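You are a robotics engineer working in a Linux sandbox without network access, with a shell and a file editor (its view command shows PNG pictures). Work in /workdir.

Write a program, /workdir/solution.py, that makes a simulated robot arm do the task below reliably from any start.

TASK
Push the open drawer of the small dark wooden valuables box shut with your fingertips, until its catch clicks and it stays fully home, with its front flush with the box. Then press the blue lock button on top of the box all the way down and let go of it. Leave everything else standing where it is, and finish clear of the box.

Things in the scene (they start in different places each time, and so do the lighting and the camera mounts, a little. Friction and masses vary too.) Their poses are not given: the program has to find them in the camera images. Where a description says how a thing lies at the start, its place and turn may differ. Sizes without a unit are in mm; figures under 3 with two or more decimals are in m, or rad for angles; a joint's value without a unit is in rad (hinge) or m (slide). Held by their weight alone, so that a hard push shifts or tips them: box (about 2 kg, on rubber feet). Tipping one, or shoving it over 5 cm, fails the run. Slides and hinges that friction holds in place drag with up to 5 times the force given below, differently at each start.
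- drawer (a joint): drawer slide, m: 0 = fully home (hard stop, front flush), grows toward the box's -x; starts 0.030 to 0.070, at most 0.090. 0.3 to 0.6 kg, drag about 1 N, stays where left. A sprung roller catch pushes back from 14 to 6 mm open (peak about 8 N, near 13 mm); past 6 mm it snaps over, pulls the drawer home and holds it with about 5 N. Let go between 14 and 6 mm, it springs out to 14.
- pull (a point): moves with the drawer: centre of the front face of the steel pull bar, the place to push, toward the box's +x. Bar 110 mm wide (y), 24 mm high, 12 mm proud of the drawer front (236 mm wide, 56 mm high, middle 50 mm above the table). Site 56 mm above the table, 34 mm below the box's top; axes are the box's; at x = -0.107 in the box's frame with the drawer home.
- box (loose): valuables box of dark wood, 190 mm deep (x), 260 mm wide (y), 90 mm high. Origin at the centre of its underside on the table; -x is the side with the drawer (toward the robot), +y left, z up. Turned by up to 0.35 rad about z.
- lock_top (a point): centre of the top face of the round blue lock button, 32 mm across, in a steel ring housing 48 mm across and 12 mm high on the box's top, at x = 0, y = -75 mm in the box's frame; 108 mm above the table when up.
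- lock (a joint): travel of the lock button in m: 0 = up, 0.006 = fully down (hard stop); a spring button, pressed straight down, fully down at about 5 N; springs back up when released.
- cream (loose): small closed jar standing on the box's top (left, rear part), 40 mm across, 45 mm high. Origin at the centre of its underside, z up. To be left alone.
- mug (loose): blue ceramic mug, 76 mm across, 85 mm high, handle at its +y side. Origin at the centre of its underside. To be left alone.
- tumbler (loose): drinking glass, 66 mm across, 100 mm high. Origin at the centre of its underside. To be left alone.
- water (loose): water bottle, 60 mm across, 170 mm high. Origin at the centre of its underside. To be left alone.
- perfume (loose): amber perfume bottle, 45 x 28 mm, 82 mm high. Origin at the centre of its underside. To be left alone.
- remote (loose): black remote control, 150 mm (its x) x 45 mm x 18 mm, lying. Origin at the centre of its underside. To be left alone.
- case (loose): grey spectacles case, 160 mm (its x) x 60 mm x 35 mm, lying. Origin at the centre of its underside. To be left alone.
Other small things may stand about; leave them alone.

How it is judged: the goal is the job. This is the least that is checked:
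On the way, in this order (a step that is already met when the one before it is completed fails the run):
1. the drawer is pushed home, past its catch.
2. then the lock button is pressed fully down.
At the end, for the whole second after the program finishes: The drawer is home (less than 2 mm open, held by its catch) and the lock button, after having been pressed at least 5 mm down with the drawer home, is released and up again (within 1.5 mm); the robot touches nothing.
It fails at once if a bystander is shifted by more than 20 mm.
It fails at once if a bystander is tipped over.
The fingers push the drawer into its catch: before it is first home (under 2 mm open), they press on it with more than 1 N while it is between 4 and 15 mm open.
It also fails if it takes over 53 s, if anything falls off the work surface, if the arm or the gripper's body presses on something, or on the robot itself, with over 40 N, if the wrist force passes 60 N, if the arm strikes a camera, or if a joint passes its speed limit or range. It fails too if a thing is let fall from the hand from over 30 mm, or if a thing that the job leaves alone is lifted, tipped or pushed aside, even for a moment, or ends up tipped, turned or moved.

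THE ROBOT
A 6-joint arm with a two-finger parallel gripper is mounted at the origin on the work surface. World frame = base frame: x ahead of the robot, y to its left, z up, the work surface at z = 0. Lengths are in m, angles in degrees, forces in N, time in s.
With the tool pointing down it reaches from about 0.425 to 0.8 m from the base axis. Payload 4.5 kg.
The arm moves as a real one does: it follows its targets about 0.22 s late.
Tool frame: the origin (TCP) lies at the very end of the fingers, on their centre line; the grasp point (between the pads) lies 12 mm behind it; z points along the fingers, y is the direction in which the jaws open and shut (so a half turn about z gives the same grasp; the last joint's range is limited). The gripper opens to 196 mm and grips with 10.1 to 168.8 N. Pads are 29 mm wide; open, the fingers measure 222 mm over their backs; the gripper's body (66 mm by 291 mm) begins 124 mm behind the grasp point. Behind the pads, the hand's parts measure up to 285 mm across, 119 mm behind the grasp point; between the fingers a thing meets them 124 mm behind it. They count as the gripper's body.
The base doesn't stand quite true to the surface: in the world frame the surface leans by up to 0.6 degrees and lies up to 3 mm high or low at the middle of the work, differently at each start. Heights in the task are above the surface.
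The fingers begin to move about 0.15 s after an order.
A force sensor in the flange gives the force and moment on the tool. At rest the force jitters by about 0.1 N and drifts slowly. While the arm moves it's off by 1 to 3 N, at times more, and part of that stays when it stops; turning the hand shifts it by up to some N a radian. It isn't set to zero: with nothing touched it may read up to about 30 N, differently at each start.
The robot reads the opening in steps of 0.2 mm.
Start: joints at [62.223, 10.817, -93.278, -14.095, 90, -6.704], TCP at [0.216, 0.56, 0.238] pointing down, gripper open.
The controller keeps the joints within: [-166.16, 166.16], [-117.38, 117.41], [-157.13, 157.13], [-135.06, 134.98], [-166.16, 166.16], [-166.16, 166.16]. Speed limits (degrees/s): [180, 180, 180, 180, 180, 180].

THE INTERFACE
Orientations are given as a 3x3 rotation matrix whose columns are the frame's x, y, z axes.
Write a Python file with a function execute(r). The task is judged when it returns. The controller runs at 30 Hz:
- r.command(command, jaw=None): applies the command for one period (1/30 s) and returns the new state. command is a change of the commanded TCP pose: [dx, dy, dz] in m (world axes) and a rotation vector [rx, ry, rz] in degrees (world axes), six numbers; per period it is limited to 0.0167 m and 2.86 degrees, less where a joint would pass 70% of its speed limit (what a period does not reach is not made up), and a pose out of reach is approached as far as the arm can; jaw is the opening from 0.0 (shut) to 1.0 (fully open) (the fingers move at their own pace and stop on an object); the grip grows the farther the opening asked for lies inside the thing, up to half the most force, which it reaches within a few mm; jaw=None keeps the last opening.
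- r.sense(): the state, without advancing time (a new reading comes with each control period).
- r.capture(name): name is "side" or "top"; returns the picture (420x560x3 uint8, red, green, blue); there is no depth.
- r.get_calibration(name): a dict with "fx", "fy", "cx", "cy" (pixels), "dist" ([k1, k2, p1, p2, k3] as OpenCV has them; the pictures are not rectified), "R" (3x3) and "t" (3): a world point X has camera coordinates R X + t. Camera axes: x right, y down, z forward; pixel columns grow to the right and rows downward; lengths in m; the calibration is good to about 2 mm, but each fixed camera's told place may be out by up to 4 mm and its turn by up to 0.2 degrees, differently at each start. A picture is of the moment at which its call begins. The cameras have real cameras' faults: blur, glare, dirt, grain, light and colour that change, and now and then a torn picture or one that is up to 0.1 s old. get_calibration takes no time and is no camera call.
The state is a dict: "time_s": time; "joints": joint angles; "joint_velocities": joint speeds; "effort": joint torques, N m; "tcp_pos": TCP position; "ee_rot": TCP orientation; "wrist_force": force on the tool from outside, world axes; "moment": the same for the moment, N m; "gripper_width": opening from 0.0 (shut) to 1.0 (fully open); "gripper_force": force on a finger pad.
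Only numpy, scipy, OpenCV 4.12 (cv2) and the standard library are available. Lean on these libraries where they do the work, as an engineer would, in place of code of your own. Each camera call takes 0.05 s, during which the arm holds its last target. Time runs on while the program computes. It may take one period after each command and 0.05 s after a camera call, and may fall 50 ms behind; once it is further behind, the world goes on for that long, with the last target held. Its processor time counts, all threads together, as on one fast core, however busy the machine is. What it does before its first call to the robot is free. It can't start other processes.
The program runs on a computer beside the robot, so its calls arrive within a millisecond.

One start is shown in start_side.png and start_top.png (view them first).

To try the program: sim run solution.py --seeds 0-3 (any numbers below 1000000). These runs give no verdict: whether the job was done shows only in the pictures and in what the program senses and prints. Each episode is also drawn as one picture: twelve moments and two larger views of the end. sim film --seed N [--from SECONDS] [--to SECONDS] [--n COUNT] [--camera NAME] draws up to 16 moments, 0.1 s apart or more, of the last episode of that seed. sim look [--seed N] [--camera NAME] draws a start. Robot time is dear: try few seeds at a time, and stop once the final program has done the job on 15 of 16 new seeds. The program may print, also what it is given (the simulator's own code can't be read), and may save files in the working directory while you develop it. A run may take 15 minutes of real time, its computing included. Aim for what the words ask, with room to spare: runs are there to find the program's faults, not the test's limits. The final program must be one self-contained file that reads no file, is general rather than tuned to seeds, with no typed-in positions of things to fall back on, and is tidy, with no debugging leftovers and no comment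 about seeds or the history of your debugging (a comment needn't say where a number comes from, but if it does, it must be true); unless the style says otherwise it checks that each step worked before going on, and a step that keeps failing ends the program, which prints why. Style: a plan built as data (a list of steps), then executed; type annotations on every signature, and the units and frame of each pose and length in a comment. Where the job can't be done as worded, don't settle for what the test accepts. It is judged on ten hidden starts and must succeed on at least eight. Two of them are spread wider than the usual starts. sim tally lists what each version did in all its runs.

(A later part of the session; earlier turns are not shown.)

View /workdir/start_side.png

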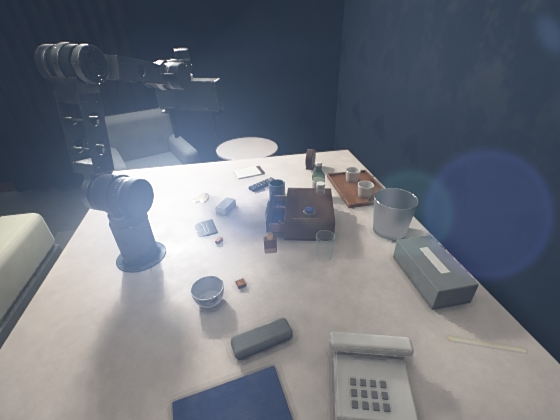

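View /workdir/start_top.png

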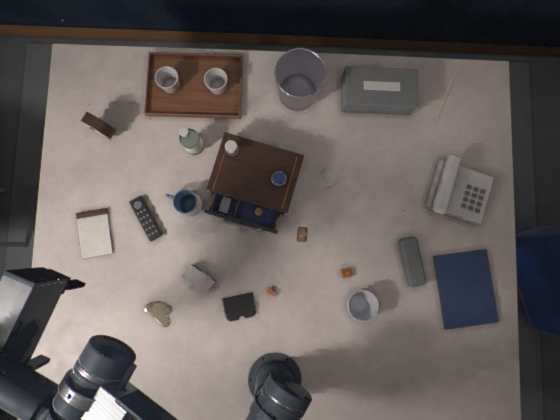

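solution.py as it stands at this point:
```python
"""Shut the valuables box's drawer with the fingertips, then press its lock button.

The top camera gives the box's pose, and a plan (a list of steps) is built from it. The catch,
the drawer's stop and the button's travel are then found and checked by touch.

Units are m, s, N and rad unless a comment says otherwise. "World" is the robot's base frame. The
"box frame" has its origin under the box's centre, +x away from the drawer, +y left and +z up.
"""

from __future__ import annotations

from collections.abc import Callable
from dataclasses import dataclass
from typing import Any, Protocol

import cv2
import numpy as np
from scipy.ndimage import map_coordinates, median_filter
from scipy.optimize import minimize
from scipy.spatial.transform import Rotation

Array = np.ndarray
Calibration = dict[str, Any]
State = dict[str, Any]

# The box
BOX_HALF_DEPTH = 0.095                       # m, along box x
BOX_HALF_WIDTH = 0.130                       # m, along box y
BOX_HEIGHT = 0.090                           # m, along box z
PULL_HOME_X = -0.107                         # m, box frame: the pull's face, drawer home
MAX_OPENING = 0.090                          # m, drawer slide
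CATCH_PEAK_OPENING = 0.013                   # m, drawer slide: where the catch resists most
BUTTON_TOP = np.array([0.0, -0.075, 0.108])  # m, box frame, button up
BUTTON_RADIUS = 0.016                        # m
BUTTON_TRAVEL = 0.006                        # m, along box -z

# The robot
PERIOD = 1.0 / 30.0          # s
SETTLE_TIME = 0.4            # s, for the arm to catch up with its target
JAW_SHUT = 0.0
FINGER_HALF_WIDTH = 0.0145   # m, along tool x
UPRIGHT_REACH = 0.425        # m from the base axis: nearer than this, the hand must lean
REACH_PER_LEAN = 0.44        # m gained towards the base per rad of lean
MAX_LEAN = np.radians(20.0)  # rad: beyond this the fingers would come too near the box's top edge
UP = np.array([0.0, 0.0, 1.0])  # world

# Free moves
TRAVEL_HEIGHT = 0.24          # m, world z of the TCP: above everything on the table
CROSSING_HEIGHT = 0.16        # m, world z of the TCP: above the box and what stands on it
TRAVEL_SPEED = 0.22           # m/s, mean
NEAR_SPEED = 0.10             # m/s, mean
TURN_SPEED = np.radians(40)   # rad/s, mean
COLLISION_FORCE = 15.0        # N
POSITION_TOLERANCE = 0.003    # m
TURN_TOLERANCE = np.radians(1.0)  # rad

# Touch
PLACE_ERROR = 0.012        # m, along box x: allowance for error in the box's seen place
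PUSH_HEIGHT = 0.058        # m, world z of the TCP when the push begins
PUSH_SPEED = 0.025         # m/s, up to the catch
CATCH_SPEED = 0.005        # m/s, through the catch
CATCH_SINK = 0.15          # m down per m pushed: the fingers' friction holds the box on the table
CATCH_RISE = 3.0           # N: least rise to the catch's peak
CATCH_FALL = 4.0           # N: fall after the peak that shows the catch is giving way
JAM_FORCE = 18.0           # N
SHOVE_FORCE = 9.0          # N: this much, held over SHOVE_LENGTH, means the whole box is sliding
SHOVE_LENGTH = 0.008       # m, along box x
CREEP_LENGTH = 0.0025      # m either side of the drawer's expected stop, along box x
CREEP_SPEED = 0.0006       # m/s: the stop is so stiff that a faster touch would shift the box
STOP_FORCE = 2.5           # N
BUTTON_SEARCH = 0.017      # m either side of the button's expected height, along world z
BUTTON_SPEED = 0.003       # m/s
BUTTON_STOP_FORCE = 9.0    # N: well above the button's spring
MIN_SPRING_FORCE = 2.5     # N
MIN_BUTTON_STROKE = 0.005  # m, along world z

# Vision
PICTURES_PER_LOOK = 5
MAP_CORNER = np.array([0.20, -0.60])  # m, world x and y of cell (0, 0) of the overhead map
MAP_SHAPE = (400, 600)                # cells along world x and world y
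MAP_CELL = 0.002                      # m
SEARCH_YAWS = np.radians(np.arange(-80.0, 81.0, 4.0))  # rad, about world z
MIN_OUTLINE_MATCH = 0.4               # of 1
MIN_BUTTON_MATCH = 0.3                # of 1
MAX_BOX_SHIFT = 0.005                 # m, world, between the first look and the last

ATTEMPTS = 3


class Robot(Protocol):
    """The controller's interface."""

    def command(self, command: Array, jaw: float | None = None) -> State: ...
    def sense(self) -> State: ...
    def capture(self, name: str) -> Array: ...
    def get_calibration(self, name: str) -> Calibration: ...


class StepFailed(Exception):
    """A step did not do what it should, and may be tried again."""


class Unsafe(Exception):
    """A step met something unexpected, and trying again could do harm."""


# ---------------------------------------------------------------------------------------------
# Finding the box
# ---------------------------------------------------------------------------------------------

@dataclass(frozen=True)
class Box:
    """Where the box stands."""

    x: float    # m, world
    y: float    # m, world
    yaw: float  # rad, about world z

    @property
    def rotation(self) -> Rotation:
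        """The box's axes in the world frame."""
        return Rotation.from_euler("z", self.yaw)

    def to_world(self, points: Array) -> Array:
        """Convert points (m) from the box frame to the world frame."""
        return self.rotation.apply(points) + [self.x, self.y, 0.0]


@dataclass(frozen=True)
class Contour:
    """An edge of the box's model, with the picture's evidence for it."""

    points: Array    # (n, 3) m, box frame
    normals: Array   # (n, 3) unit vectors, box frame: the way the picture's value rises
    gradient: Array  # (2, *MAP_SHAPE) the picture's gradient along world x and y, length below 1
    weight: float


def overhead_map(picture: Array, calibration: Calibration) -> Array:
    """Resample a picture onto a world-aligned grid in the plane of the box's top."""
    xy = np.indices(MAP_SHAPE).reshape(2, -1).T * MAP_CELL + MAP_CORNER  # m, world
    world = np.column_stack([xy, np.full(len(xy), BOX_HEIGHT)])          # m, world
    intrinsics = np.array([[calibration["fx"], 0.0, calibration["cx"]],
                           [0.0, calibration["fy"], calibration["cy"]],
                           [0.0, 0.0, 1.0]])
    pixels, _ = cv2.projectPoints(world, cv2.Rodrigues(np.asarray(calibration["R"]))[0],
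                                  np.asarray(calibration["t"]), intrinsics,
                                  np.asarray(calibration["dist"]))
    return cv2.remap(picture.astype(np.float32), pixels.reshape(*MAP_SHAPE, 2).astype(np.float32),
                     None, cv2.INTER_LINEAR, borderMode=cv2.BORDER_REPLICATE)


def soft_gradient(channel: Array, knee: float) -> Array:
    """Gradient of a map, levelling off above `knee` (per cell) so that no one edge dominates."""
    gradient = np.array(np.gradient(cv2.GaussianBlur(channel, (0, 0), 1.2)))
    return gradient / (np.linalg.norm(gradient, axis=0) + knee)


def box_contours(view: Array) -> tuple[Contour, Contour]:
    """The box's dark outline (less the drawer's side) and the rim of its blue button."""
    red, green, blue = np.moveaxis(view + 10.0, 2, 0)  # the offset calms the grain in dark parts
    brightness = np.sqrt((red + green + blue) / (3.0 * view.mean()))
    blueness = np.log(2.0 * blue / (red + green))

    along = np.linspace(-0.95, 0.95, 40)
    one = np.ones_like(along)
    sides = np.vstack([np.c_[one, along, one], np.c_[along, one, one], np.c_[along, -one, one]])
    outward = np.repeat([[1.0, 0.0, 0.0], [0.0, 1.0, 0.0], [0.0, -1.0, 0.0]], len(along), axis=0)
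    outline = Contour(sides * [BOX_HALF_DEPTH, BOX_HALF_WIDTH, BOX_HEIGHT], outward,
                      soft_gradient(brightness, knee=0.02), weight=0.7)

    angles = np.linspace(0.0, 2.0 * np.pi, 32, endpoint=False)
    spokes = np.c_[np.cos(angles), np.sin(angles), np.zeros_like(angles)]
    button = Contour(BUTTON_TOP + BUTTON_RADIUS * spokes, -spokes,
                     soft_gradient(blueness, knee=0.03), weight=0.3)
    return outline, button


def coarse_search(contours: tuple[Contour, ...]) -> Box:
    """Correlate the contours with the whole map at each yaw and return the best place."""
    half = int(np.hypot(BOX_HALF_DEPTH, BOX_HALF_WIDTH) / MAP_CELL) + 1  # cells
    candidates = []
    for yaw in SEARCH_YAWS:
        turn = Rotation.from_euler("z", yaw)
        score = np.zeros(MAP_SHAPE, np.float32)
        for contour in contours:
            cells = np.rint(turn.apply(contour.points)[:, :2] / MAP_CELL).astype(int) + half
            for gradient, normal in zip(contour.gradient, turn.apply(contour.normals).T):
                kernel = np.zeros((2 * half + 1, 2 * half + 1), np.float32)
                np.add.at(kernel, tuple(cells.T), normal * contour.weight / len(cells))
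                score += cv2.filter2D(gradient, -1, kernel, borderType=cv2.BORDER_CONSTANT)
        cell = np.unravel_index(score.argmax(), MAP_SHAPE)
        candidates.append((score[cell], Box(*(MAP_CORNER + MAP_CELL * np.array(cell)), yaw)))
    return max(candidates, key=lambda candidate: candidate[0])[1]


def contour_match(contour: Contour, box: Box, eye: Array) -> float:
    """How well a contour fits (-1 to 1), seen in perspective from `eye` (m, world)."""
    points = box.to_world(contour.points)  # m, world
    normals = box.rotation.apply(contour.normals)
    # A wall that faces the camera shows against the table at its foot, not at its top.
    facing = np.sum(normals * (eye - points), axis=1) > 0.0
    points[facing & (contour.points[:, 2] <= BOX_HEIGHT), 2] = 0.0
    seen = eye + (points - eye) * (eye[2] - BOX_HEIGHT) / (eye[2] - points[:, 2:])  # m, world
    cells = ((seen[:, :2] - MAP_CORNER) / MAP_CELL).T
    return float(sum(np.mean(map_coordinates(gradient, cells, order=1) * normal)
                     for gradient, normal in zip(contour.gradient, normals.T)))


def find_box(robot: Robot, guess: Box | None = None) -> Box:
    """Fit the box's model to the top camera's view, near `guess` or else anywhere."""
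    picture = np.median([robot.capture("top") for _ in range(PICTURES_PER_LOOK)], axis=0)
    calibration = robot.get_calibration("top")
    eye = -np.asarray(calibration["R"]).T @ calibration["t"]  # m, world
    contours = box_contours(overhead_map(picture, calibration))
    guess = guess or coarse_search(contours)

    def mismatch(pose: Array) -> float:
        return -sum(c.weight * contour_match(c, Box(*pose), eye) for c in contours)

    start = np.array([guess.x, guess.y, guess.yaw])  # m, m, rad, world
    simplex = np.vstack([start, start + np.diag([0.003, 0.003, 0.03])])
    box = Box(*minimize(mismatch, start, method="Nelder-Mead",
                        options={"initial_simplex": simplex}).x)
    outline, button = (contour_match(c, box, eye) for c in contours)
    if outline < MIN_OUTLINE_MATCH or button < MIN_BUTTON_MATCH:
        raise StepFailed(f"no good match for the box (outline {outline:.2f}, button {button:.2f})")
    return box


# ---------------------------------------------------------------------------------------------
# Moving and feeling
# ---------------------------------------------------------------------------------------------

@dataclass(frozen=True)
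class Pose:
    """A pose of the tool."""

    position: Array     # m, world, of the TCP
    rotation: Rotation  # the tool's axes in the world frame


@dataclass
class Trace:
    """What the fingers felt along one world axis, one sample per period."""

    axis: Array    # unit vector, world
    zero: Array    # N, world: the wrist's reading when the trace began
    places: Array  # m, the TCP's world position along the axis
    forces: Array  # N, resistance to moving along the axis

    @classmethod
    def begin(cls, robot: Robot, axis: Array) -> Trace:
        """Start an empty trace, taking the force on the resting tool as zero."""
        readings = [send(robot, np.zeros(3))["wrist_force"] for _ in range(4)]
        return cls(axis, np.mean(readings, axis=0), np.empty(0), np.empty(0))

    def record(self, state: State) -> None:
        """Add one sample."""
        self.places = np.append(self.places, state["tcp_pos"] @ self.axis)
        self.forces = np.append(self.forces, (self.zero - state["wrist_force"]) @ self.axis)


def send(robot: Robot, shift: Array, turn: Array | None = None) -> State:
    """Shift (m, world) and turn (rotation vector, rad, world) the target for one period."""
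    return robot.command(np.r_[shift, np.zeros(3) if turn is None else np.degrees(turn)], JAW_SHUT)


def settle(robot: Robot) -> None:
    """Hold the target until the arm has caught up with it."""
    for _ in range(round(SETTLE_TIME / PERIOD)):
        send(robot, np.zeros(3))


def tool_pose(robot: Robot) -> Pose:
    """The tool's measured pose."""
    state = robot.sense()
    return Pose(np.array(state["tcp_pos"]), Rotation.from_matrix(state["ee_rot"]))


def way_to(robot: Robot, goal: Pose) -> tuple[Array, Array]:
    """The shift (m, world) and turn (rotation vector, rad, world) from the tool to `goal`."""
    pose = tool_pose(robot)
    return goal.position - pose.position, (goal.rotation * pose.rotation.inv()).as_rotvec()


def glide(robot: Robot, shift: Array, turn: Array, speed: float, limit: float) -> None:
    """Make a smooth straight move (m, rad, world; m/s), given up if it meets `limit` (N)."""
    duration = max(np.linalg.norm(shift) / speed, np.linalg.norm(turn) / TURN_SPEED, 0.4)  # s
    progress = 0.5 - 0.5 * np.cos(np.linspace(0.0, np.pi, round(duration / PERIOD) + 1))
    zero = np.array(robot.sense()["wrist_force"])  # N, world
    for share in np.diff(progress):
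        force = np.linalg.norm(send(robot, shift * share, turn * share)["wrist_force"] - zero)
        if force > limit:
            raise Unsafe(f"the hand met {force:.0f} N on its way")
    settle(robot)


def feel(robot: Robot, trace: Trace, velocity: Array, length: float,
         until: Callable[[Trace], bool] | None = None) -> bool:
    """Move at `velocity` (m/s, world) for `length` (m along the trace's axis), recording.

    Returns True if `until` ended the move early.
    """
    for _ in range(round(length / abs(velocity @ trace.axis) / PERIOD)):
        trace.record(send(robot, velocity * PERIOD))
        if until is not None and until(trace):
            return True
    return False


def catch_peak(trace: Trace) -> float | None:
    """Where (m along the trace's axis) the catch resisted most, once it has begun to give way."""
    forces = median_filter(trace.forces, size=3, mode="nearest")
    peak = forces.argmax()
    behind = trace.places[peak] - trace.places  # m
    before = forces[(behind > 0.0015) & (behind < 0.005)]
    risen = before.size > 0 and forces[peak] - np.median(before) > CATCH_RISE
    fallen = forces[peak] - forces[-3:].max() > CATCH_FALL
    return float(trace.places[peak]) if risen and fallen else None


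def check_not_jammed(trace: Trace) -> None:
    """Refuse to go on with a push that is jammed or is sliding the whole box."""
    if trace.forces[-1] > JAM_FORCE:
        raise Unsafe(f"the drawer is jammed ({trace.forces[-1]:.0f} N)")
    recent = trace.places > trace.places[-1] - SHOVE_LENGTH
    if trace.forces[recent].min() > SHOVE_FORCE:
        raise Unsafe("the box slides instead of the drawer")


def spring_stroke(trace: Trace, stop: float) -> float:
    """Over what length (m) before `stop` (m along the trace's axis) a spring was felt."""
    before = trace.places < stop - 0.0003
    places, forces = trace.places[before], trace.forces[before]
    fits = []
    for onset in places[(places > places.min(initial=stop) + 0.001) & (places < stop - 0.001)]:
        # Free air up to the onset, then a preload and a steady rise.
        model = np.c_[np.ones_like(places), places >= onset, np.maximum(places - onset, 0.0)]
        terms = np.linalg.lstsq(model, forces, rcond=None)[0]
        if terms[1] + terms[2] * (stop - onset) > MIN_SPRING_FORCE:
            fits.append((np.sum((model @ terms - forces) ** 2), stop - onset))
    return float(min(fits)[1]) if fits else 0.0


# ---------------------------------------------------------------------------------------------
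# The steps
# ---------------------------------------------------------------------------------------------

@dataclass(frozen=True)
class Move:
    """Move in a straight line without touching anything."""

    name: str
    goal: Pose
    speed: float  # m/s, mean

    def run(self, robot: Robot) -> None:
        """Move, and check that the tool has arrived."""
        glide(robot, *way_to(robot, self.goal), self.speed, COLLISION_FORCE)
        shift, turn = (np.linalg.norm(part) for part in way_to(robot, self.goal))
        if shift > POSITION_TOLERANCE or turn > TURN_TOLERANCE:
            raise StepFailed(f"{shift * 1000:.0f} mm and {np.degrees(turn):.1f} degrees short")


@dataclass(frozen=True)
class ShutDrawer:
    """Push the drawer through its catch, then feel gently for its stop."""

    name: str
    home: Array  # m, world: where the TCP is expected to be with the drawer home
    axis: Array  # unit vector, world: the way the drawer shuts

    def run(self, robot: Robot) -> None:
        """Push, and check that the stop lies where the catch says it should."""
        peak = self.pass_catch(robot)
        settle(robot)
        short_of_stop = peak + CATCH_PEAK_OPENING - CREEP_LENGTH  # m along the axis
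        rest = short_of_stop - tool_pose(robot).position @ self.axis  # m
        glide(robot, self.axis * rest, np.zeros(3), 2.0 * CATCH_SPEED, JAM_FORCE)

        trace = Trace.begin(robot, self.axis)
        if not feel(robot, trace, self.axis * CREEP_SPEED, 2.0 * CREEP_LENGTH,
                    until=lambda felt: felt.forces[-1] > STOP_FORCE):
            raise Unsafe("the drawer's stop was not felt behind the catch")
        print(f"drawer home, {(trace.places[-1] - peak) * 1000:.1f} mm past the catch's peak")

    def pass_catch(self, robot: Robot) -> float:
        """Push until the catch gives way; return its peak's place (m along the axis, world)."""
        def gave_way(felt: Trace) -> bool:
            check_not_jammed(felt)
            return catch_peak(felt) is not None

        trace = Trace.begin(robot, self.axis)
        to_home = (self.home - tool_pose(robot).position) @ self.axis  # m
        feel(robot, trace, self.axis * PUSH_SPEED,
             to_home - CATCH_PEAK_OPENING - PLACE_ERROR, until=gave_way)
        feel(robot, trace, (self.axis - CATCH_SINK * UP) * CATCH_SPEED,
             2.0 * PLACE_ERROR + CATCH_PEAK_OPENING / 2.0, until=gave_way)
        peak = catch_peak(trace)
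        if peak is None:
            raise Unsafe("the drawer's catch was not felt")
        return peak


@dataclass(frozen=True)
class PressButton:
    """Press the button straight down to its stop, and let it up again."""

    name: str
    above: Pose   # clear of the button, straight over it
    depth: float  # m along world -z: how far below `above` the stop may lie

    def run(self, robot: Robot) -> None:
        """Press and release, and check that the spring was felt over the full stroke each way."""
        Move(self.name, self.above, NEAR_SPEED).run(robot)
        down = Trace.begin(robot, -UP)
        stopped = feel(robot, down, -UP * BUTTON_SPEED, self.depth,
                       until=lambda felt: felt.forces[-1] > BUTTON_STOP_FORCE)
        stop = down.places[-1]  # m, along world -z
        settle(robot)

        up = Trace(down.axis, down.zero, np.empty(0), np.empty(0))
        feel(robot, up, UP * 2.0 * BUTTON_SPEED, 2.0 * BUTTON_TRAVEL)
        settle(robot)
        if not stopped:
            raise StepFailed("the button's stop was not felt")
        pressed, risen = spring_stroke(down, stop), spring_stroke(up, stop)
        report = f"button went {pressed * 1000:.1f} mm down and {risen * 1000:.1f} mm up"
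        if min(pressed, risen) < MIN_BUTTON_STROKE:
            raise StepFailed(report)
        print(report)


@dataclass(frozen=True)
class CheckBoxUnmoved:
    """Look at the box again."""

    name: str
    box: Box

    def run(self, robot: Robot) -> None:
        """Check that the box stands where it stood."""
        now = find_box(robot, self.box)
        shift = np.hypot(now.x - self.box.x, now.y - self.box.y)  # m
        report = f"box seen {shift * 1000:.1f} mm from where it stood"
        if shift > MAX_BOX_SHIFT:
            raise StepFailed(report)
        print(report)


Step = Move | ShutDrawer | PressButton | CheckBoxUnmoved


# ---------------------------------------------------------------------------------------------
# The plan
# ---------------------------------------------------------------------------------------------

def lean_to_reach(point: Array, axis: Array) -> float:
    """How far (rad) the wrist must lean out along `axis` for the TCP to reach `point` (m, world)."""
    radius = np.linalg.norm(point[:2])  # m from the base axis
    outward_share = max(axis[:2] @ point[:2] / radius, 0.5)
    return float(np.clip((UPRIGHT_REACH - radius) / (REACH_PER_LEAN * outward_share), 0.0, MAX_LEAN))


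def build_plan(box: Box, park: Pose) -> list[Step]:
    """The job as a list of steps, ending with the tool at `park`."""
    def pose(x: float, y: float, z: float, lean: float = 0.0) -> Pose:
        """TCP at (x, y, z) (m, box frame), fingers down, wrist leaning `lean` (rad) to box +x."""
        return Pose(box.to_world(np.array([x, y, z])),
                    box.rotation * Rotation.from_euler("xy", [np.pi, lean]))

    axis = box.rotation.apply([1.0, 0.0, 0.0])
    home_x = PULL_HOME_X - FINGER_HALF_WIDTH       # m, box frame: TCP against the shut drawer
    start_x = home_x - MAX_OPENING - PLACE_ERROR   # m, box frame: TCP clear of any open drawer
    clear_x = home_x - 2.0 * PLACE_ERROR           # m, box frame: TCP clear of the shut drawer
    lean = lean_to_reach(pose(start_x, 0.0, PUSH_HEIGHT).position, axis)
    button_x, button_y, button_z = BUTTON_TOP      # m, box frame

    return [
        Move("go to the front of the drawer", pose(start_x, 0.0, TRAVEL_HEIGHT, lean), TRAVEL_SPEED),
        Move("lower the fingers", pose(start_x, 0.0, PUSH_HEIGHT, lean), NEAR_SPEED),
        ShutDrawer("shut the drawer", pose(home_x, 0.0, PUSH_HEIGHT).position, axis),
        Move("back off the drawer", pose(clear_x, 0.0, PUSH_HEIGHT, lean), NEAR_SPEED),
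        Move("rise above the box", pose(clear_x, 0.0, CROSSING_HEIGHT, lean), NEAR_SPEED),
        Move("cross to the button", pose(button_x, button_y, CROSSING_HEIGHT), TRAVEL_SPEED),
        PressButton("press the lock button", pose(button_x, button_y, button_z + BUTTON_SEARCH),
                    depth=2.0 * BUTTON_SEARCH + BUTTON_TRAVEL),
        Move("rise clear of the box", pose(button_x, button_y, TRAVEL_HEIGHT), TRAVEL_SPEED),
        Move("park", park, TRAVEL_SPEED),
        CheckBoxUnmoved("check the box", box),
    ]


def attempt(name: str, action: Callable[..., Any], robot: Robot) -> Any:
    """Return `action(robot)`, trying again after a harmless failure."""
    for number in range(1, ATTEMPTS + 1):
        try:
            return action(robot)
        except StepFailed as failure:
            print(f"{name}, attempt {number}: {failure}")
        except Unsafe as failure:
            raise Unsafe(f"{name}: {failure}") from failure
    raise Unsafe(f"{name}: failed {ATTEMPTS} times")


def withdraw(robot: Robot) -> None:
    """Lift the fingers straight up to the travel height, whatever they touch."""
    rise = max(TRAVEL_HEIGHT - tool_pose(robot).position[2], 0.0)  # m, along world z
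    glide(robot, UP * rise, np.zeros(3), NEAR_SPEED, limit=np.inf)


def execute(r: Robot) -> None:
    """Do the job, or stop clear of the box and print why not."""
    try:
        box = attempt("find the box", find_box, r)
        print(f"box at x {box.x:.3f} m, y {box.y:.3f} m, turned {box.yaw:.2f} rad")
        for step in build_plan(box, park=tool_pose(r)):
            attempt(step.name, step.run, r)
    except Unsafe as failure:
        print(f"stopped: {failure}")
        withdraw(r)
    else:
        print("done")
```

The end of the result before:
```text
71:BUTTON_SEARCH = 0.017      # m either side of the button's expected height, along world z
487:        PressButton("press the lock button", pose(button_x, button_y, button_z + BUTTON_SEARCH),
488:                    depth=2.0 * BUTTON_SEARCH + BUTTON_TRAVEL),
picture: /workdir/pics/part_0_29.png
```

```bash
cd /workdir; python3 - <<'E'
s=open('solution.py').read()
s=s.replace('''def catch_peak(trace: Trace) -> float | None:
    """Where (m along the trace's axis) the catch resisted most, once it has begun to give way."""
    forces = median_filter(trace.forces, size=3, mode="nearest")
    peak = forces.argmax()
''','''def catch_peak(trace: Trace, earliest: float) -> float | None:
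    """Where past `earliest` the catch resisted most (both m along the trace's axis).

    None until the catch has begun to give way.
    """
    if trace.places[-1] < earliest:
        return None
    forces = median_filter(trace.forces, size=3, mode="nearest")
    peak = np.where(trace.places >= earliest, forces, -np.inf).argmax()
''')
s=s.replace('''        def gave_way(felt: Trace) -> bool:
            check_not_jammed(felt)
            return catch_peak(felt) is not None

        trace = Trace.begin(robot, self.axis)
        to_home = (self.home - tool_pose(robot).position) @ self.axis  # m
        feel(robot, trace, self.axis * PUSH_SPEED,
             to_home - CATCH_PEAK_OPENING - PLACE_ERROR, until=gave_way)
''','''        expected = self.home @ self.axis - CATCH_PEAK_OPENING  # m along the axis
        earliest = expected - 2.0 * PLACE_ERROR                # m along the axis

        def gave_way(felt: Trace) -> bool:
            check_not_jammed(felt)
            return catch_peak(felt, earliest) is not None

        trace = Trace.begin(robot, self.axis)
        run_up = expected - PLACE_ERROR - tool_pose(robot).position @ self.axis  # m along the axis
        feel(robot, trace, self.axis * PUSH_SPEED, run_up, until=gave_way)
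''')
s=s.replace("peak = catch_peak(trace)\n","peak = catch_peak(trace, earliest)\n")
s=s.replace("SHOVE_FORCE = 9.0          #","SHOVE_FORCE = 11.0         #")
s=s.replace('"""How far (rad) the wrist must lean out along `axis` for the TCP to reach `point` (m, world)."""','"""How far (rad) the wrist must lean along `axis` for the TCP to reach `point` (m, world)."""')
open('solution.py','w').write(s)
E
cat solution.py tail.py | sed 's/^MAX_OPENING = 0.090/MAX_OPENING = 0.160/' > dev.py; sim run dev.py --seeds 42
python3 - <<'E'
import pickle,glob,numpy as np,itertools
for f in glob.glob('/workdir/tr/*.pkl'):
    L=pickle.load(open(f,'rb'))[1]
    print(f,[(k[:9],round(float(np.linalg.norm(F-F[0],axis=1).max()),1)) for k,g in itertools.groupby(L,lambda a:a[0]) for F in [np.array([s['wrist_force'] for t,s in g])]])
    J=np.array([s['joints'] for t,s in L]);print(J.min(0).round(),J.max(0).round())
E
```

```text
seed 42: ran (39.27 s, 1.45 s of it while the program computed)
  peaks (forces smoothed over 0.04 s; joint_speed as a share of its limit): {'wrist_N': 20.45, 'joint_speed': 0.33}
  printed:
    box at x 0.564 m, y -0.029 m, turned -0.09 rad
    drawer home, 11.7 mm past the catch's peak
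    button went 6.1 mm down and 6.2 mm up
    box seen 0.0 mm from where it stood
    done
    minJ3 -141.3829421163023
seed 42 drawn, picture: /workdir/pics/film_14_42.png
1 run
/workdir/tr/0.587_-0.028.pkl [('go to the', 5.1), ('lower the', 1.6), ('shut the ', 15.0), ('back off ', 5.0), ('rise abov', 1.9), ('cross to ', 4.5), ('press the', 21.5), ('rise clea', 4.1), ('park', 4.2)]
[ -16.  -14. -139.  -57.   90.   -7.] [ 62.  15. -93. -13.  90.  54.]
/workdir/tr/0.546_-0.037.pkl [('go to the', 8.7), ('lower the', 1.9), ('shut the ', 18.3), ('back off ', 5.1), ('rise abov', 2.0), ('cross to ', 3.5), ('press the', 20.3), ('rise clea', 3.4), ('park', 9.2)]
[ -19.  -21. -142.  -42.   90.   -7.] [ 62.  11. -93.   4.  95.  29.]
/workdir/tr/0.513_0.190.pkl [('go to the', 2.9), ('lower the', 2.2), ('shut the ', 12.8), ('back off ', 4.6), ('rise abov', 2.0), ('cross to ', 2.9), ('press the', 21.2), ('rise clea', 3.5), ('park', 4.2)]
[   5.  -19. -142.  -45.   90.   -7.] [ 62.  11. -93.  -1.  95.  41.]
/workdir/tr/0.564_-0.029.pkl [('go to the', 4.0), ('lower the', 2.1), ('shut the ', 16.7), ('back off ', 4.6), ('rise abov', 2.1), ('cross to ', 4.1), ('press the', 20.7), ('rise clea', 4.3), ('park', 2.9)]
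[ -18.  -26. -141.  -40.   88.  -14.] [ 62.  15. -93.  21.  94.   2.]
/workdir/tr/0.656_0.076.pkl [('go to the', 8.0), ('lower the', 2.2), ('shut the ', 11.8), ('back off ', 4.8), ('rise abov', 2.7), ('cross to ', 3.9), ('press the', 17.4), ('rise clea', 3.4), ('park', 6.8)]
[  -6.  -18. -141.  -57.   90.  -17.] [ 62.  28. -79. -10.  90.  -4.]
```

```bash
cd /workdir; python3 - <<'E'
s=open('solution.py').read()
s=s.replace('''TRAVEL_SPEED = 0.22           # m/s, mean
NEAR_SPEED = 0.10             # m/s, mean
''','')
s=s.replace("COLLISION_FORCE = 15.0        # N\n","")
s=s.replace('''JAM_FORCE = 18.0           # N
''','''JAM_FORCE = 18.0           # N
''')
s=s.replace('''@dataclass
class Trace:''','''@dataclass(frozen=True)
class Pace:
    """How fast a straight move goes, and what force ends it."""

    speed: float  # m/s, mean
    limit: float  # N


HIGH = Pace(0.22, 30.0)  # above everything; the force reading is poor at this speed
NEAR = Pace(0.10, 15.0)  # beside or towards the box
SEAT = Pace(0.01, JAM_FORCE)  # following the drawer in behind its catch
ESCAPE = Pace(0.10, np.inf)   # getting clear after a failure


@dataclass
class Trace:''')
s=s.replace('''turn: Array, speed: float, limit: float) -> None:
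    """Make a smooth straight move (m, rad, world; m/s), given up if it meets `limit` (N)."""
    duration = max(np.linalg.norm(shift) / speed, np.linalg.norm(turn) / TURN_SPEED, 0.4)  # s''','''turn: Array, pace: Pace) -> None:
    """Shift (m, world) and turn (rotation vector, rad, world) the tool smoothly, then settle."""
    duration = max(np.linalg.norm(shift) / pace.speed, np.linalg.norm(turn) / TURN_SPEED, 0.4)  # s''')
s=s.replace("if force > limit:","if force > pace.limit:")
s=s.replace("    goal: Pose\n    speed: float  # m/s, mean\n","    goal: Pose\n    pace: Pace\n")
s=s.replace("self.speed, COLLISION_FORCE)","self.pace)").replace("2.0 * CATCH_SPEED, JAM_FORCE)","SEAT)").replace("NEAR_SPEED, limit=np.inf)","ESCAPE)")
s=s.replace("TRAVEL_SPEED","HIGH").replace("NEAR_SPEED","NEAR")
s=s.replace("CREEP_LENGTH = 0.0025      #","CREEP_LENGTH = 0.003       #")
s=s.replace('''HIGH = Pace(0.22, 30.0)  # above everything; the force reading is poor at this speed
NEAR = Pace(0.10, 15.0)  # beside''','''HIGH = Pace(0.22, 30.0)       # above everything; the force reading is poor at this speed
NEAR = Pace(0.10, 15.0)       # beside''')
s=s.replace('''TRAVEL_HEIGHT = 0.24          # m, world z of the TCP: above everything on the table
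CROSSING_HEIGHT = 0.16        # m, world z of the TCP: above the box and what stands on it
TURN_SPEED = np.radians(40)   # rad/s, mean
POSITION_TOLERANCE = 0.003    # m
''','''TRAVEL_HEIGHT = 0.24              # m, world z of the TCP: above everything on the table
CROSSING_HEIGHT = 0.16            # m, world z of the TCP: above the box and what stands on it
TURN_SPEED = np.radians(40.0)     # rad/s, mean
POSITION_TOLERANCE = 0.003        # m, world
''')
open('solution.py','w').write(s)
E
awk 'length>100' solution.py; sim run solution.py --seeds 1000-1003
```

```text
    return float(np.clip((UPRIGHT_REACH - radius) / (REACH_PER_LEAN * outward_share), 0.0, MAX_LEAN))
seed 1000: ran (39.48 s, 1.68 s of it while the program computed)
  peaks (forces smoothed over 0.04 s; joint_speed as a share of its limit): {'wrist_N': 18.42, 'joint_speed': 0.3}
  printed:
    box at x 0.621 m, y 0.085 m, turned -0.49 rad
    drawer home, 12.4 mm past the catch's peak
    button went 6.2 mm down and 6.3 mm up
    box seen 0.5 mm from where it stood
    done
seed 1001: ran (40.76 s, 1.56 s of it while the program computed)
  peaks (forces smoothed over 0.04 s; joint_speed as a share of its limit): {'wrist_N': 18.76, 'joint_speed': 0.3}
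  printed:
    box at x 0.630 m, y 0.045 m, turned 0.30 rad
    drawer home, 12.5 mm past the catch's peak
    button went 6.1 mm down and 6.1 mm up
    box seen 0.0 mm from where it stood
    done
seed 1002: ran (38.88 s, 1.65 s of it while the program computed)
  peaks (forces smoothed over 0.04 s; joint_speed as a share of its limit): {'wrist_N': 18.75, 'joint_speed': 0.29}
  printed:
    box at x 0.590 m, y 0.032 m, turned -0.04 rad
    drawer home, 12.2 mm past the catch's peak
    button went 6.1 mm down and 6.2 mm up
    box seen 0.1 mm from where it stood
    done
seed 1003: ran (40.96 s, 1.62 s of it while the program computed)
  peaks (forces smoothed over 0.04 s; joint_speed as a share of its limit): {'wrist_N': 17.31, 'joint_speed': 0.34}
  printed:
    box at x 0.649 m, y -0.118 m, turned 0.16 rad
    drawer home, 12.6 mm past the catch's peak
    button went 6.1 mm down and 6.1 mm up
    box seen 0.0 mm from where it stood
    done
seed 1000 drawn, picture: /workdir/pics/film_18_1000.png
seed 1001 drawn, picture: /workdir/pics/film_18_1001.png
seed 1002 drawn, picture: /workdir/pics/film_18_1002.png
seed 1003 drawn, picture: /workdir/pics/film_18_1003.png
4 run
```

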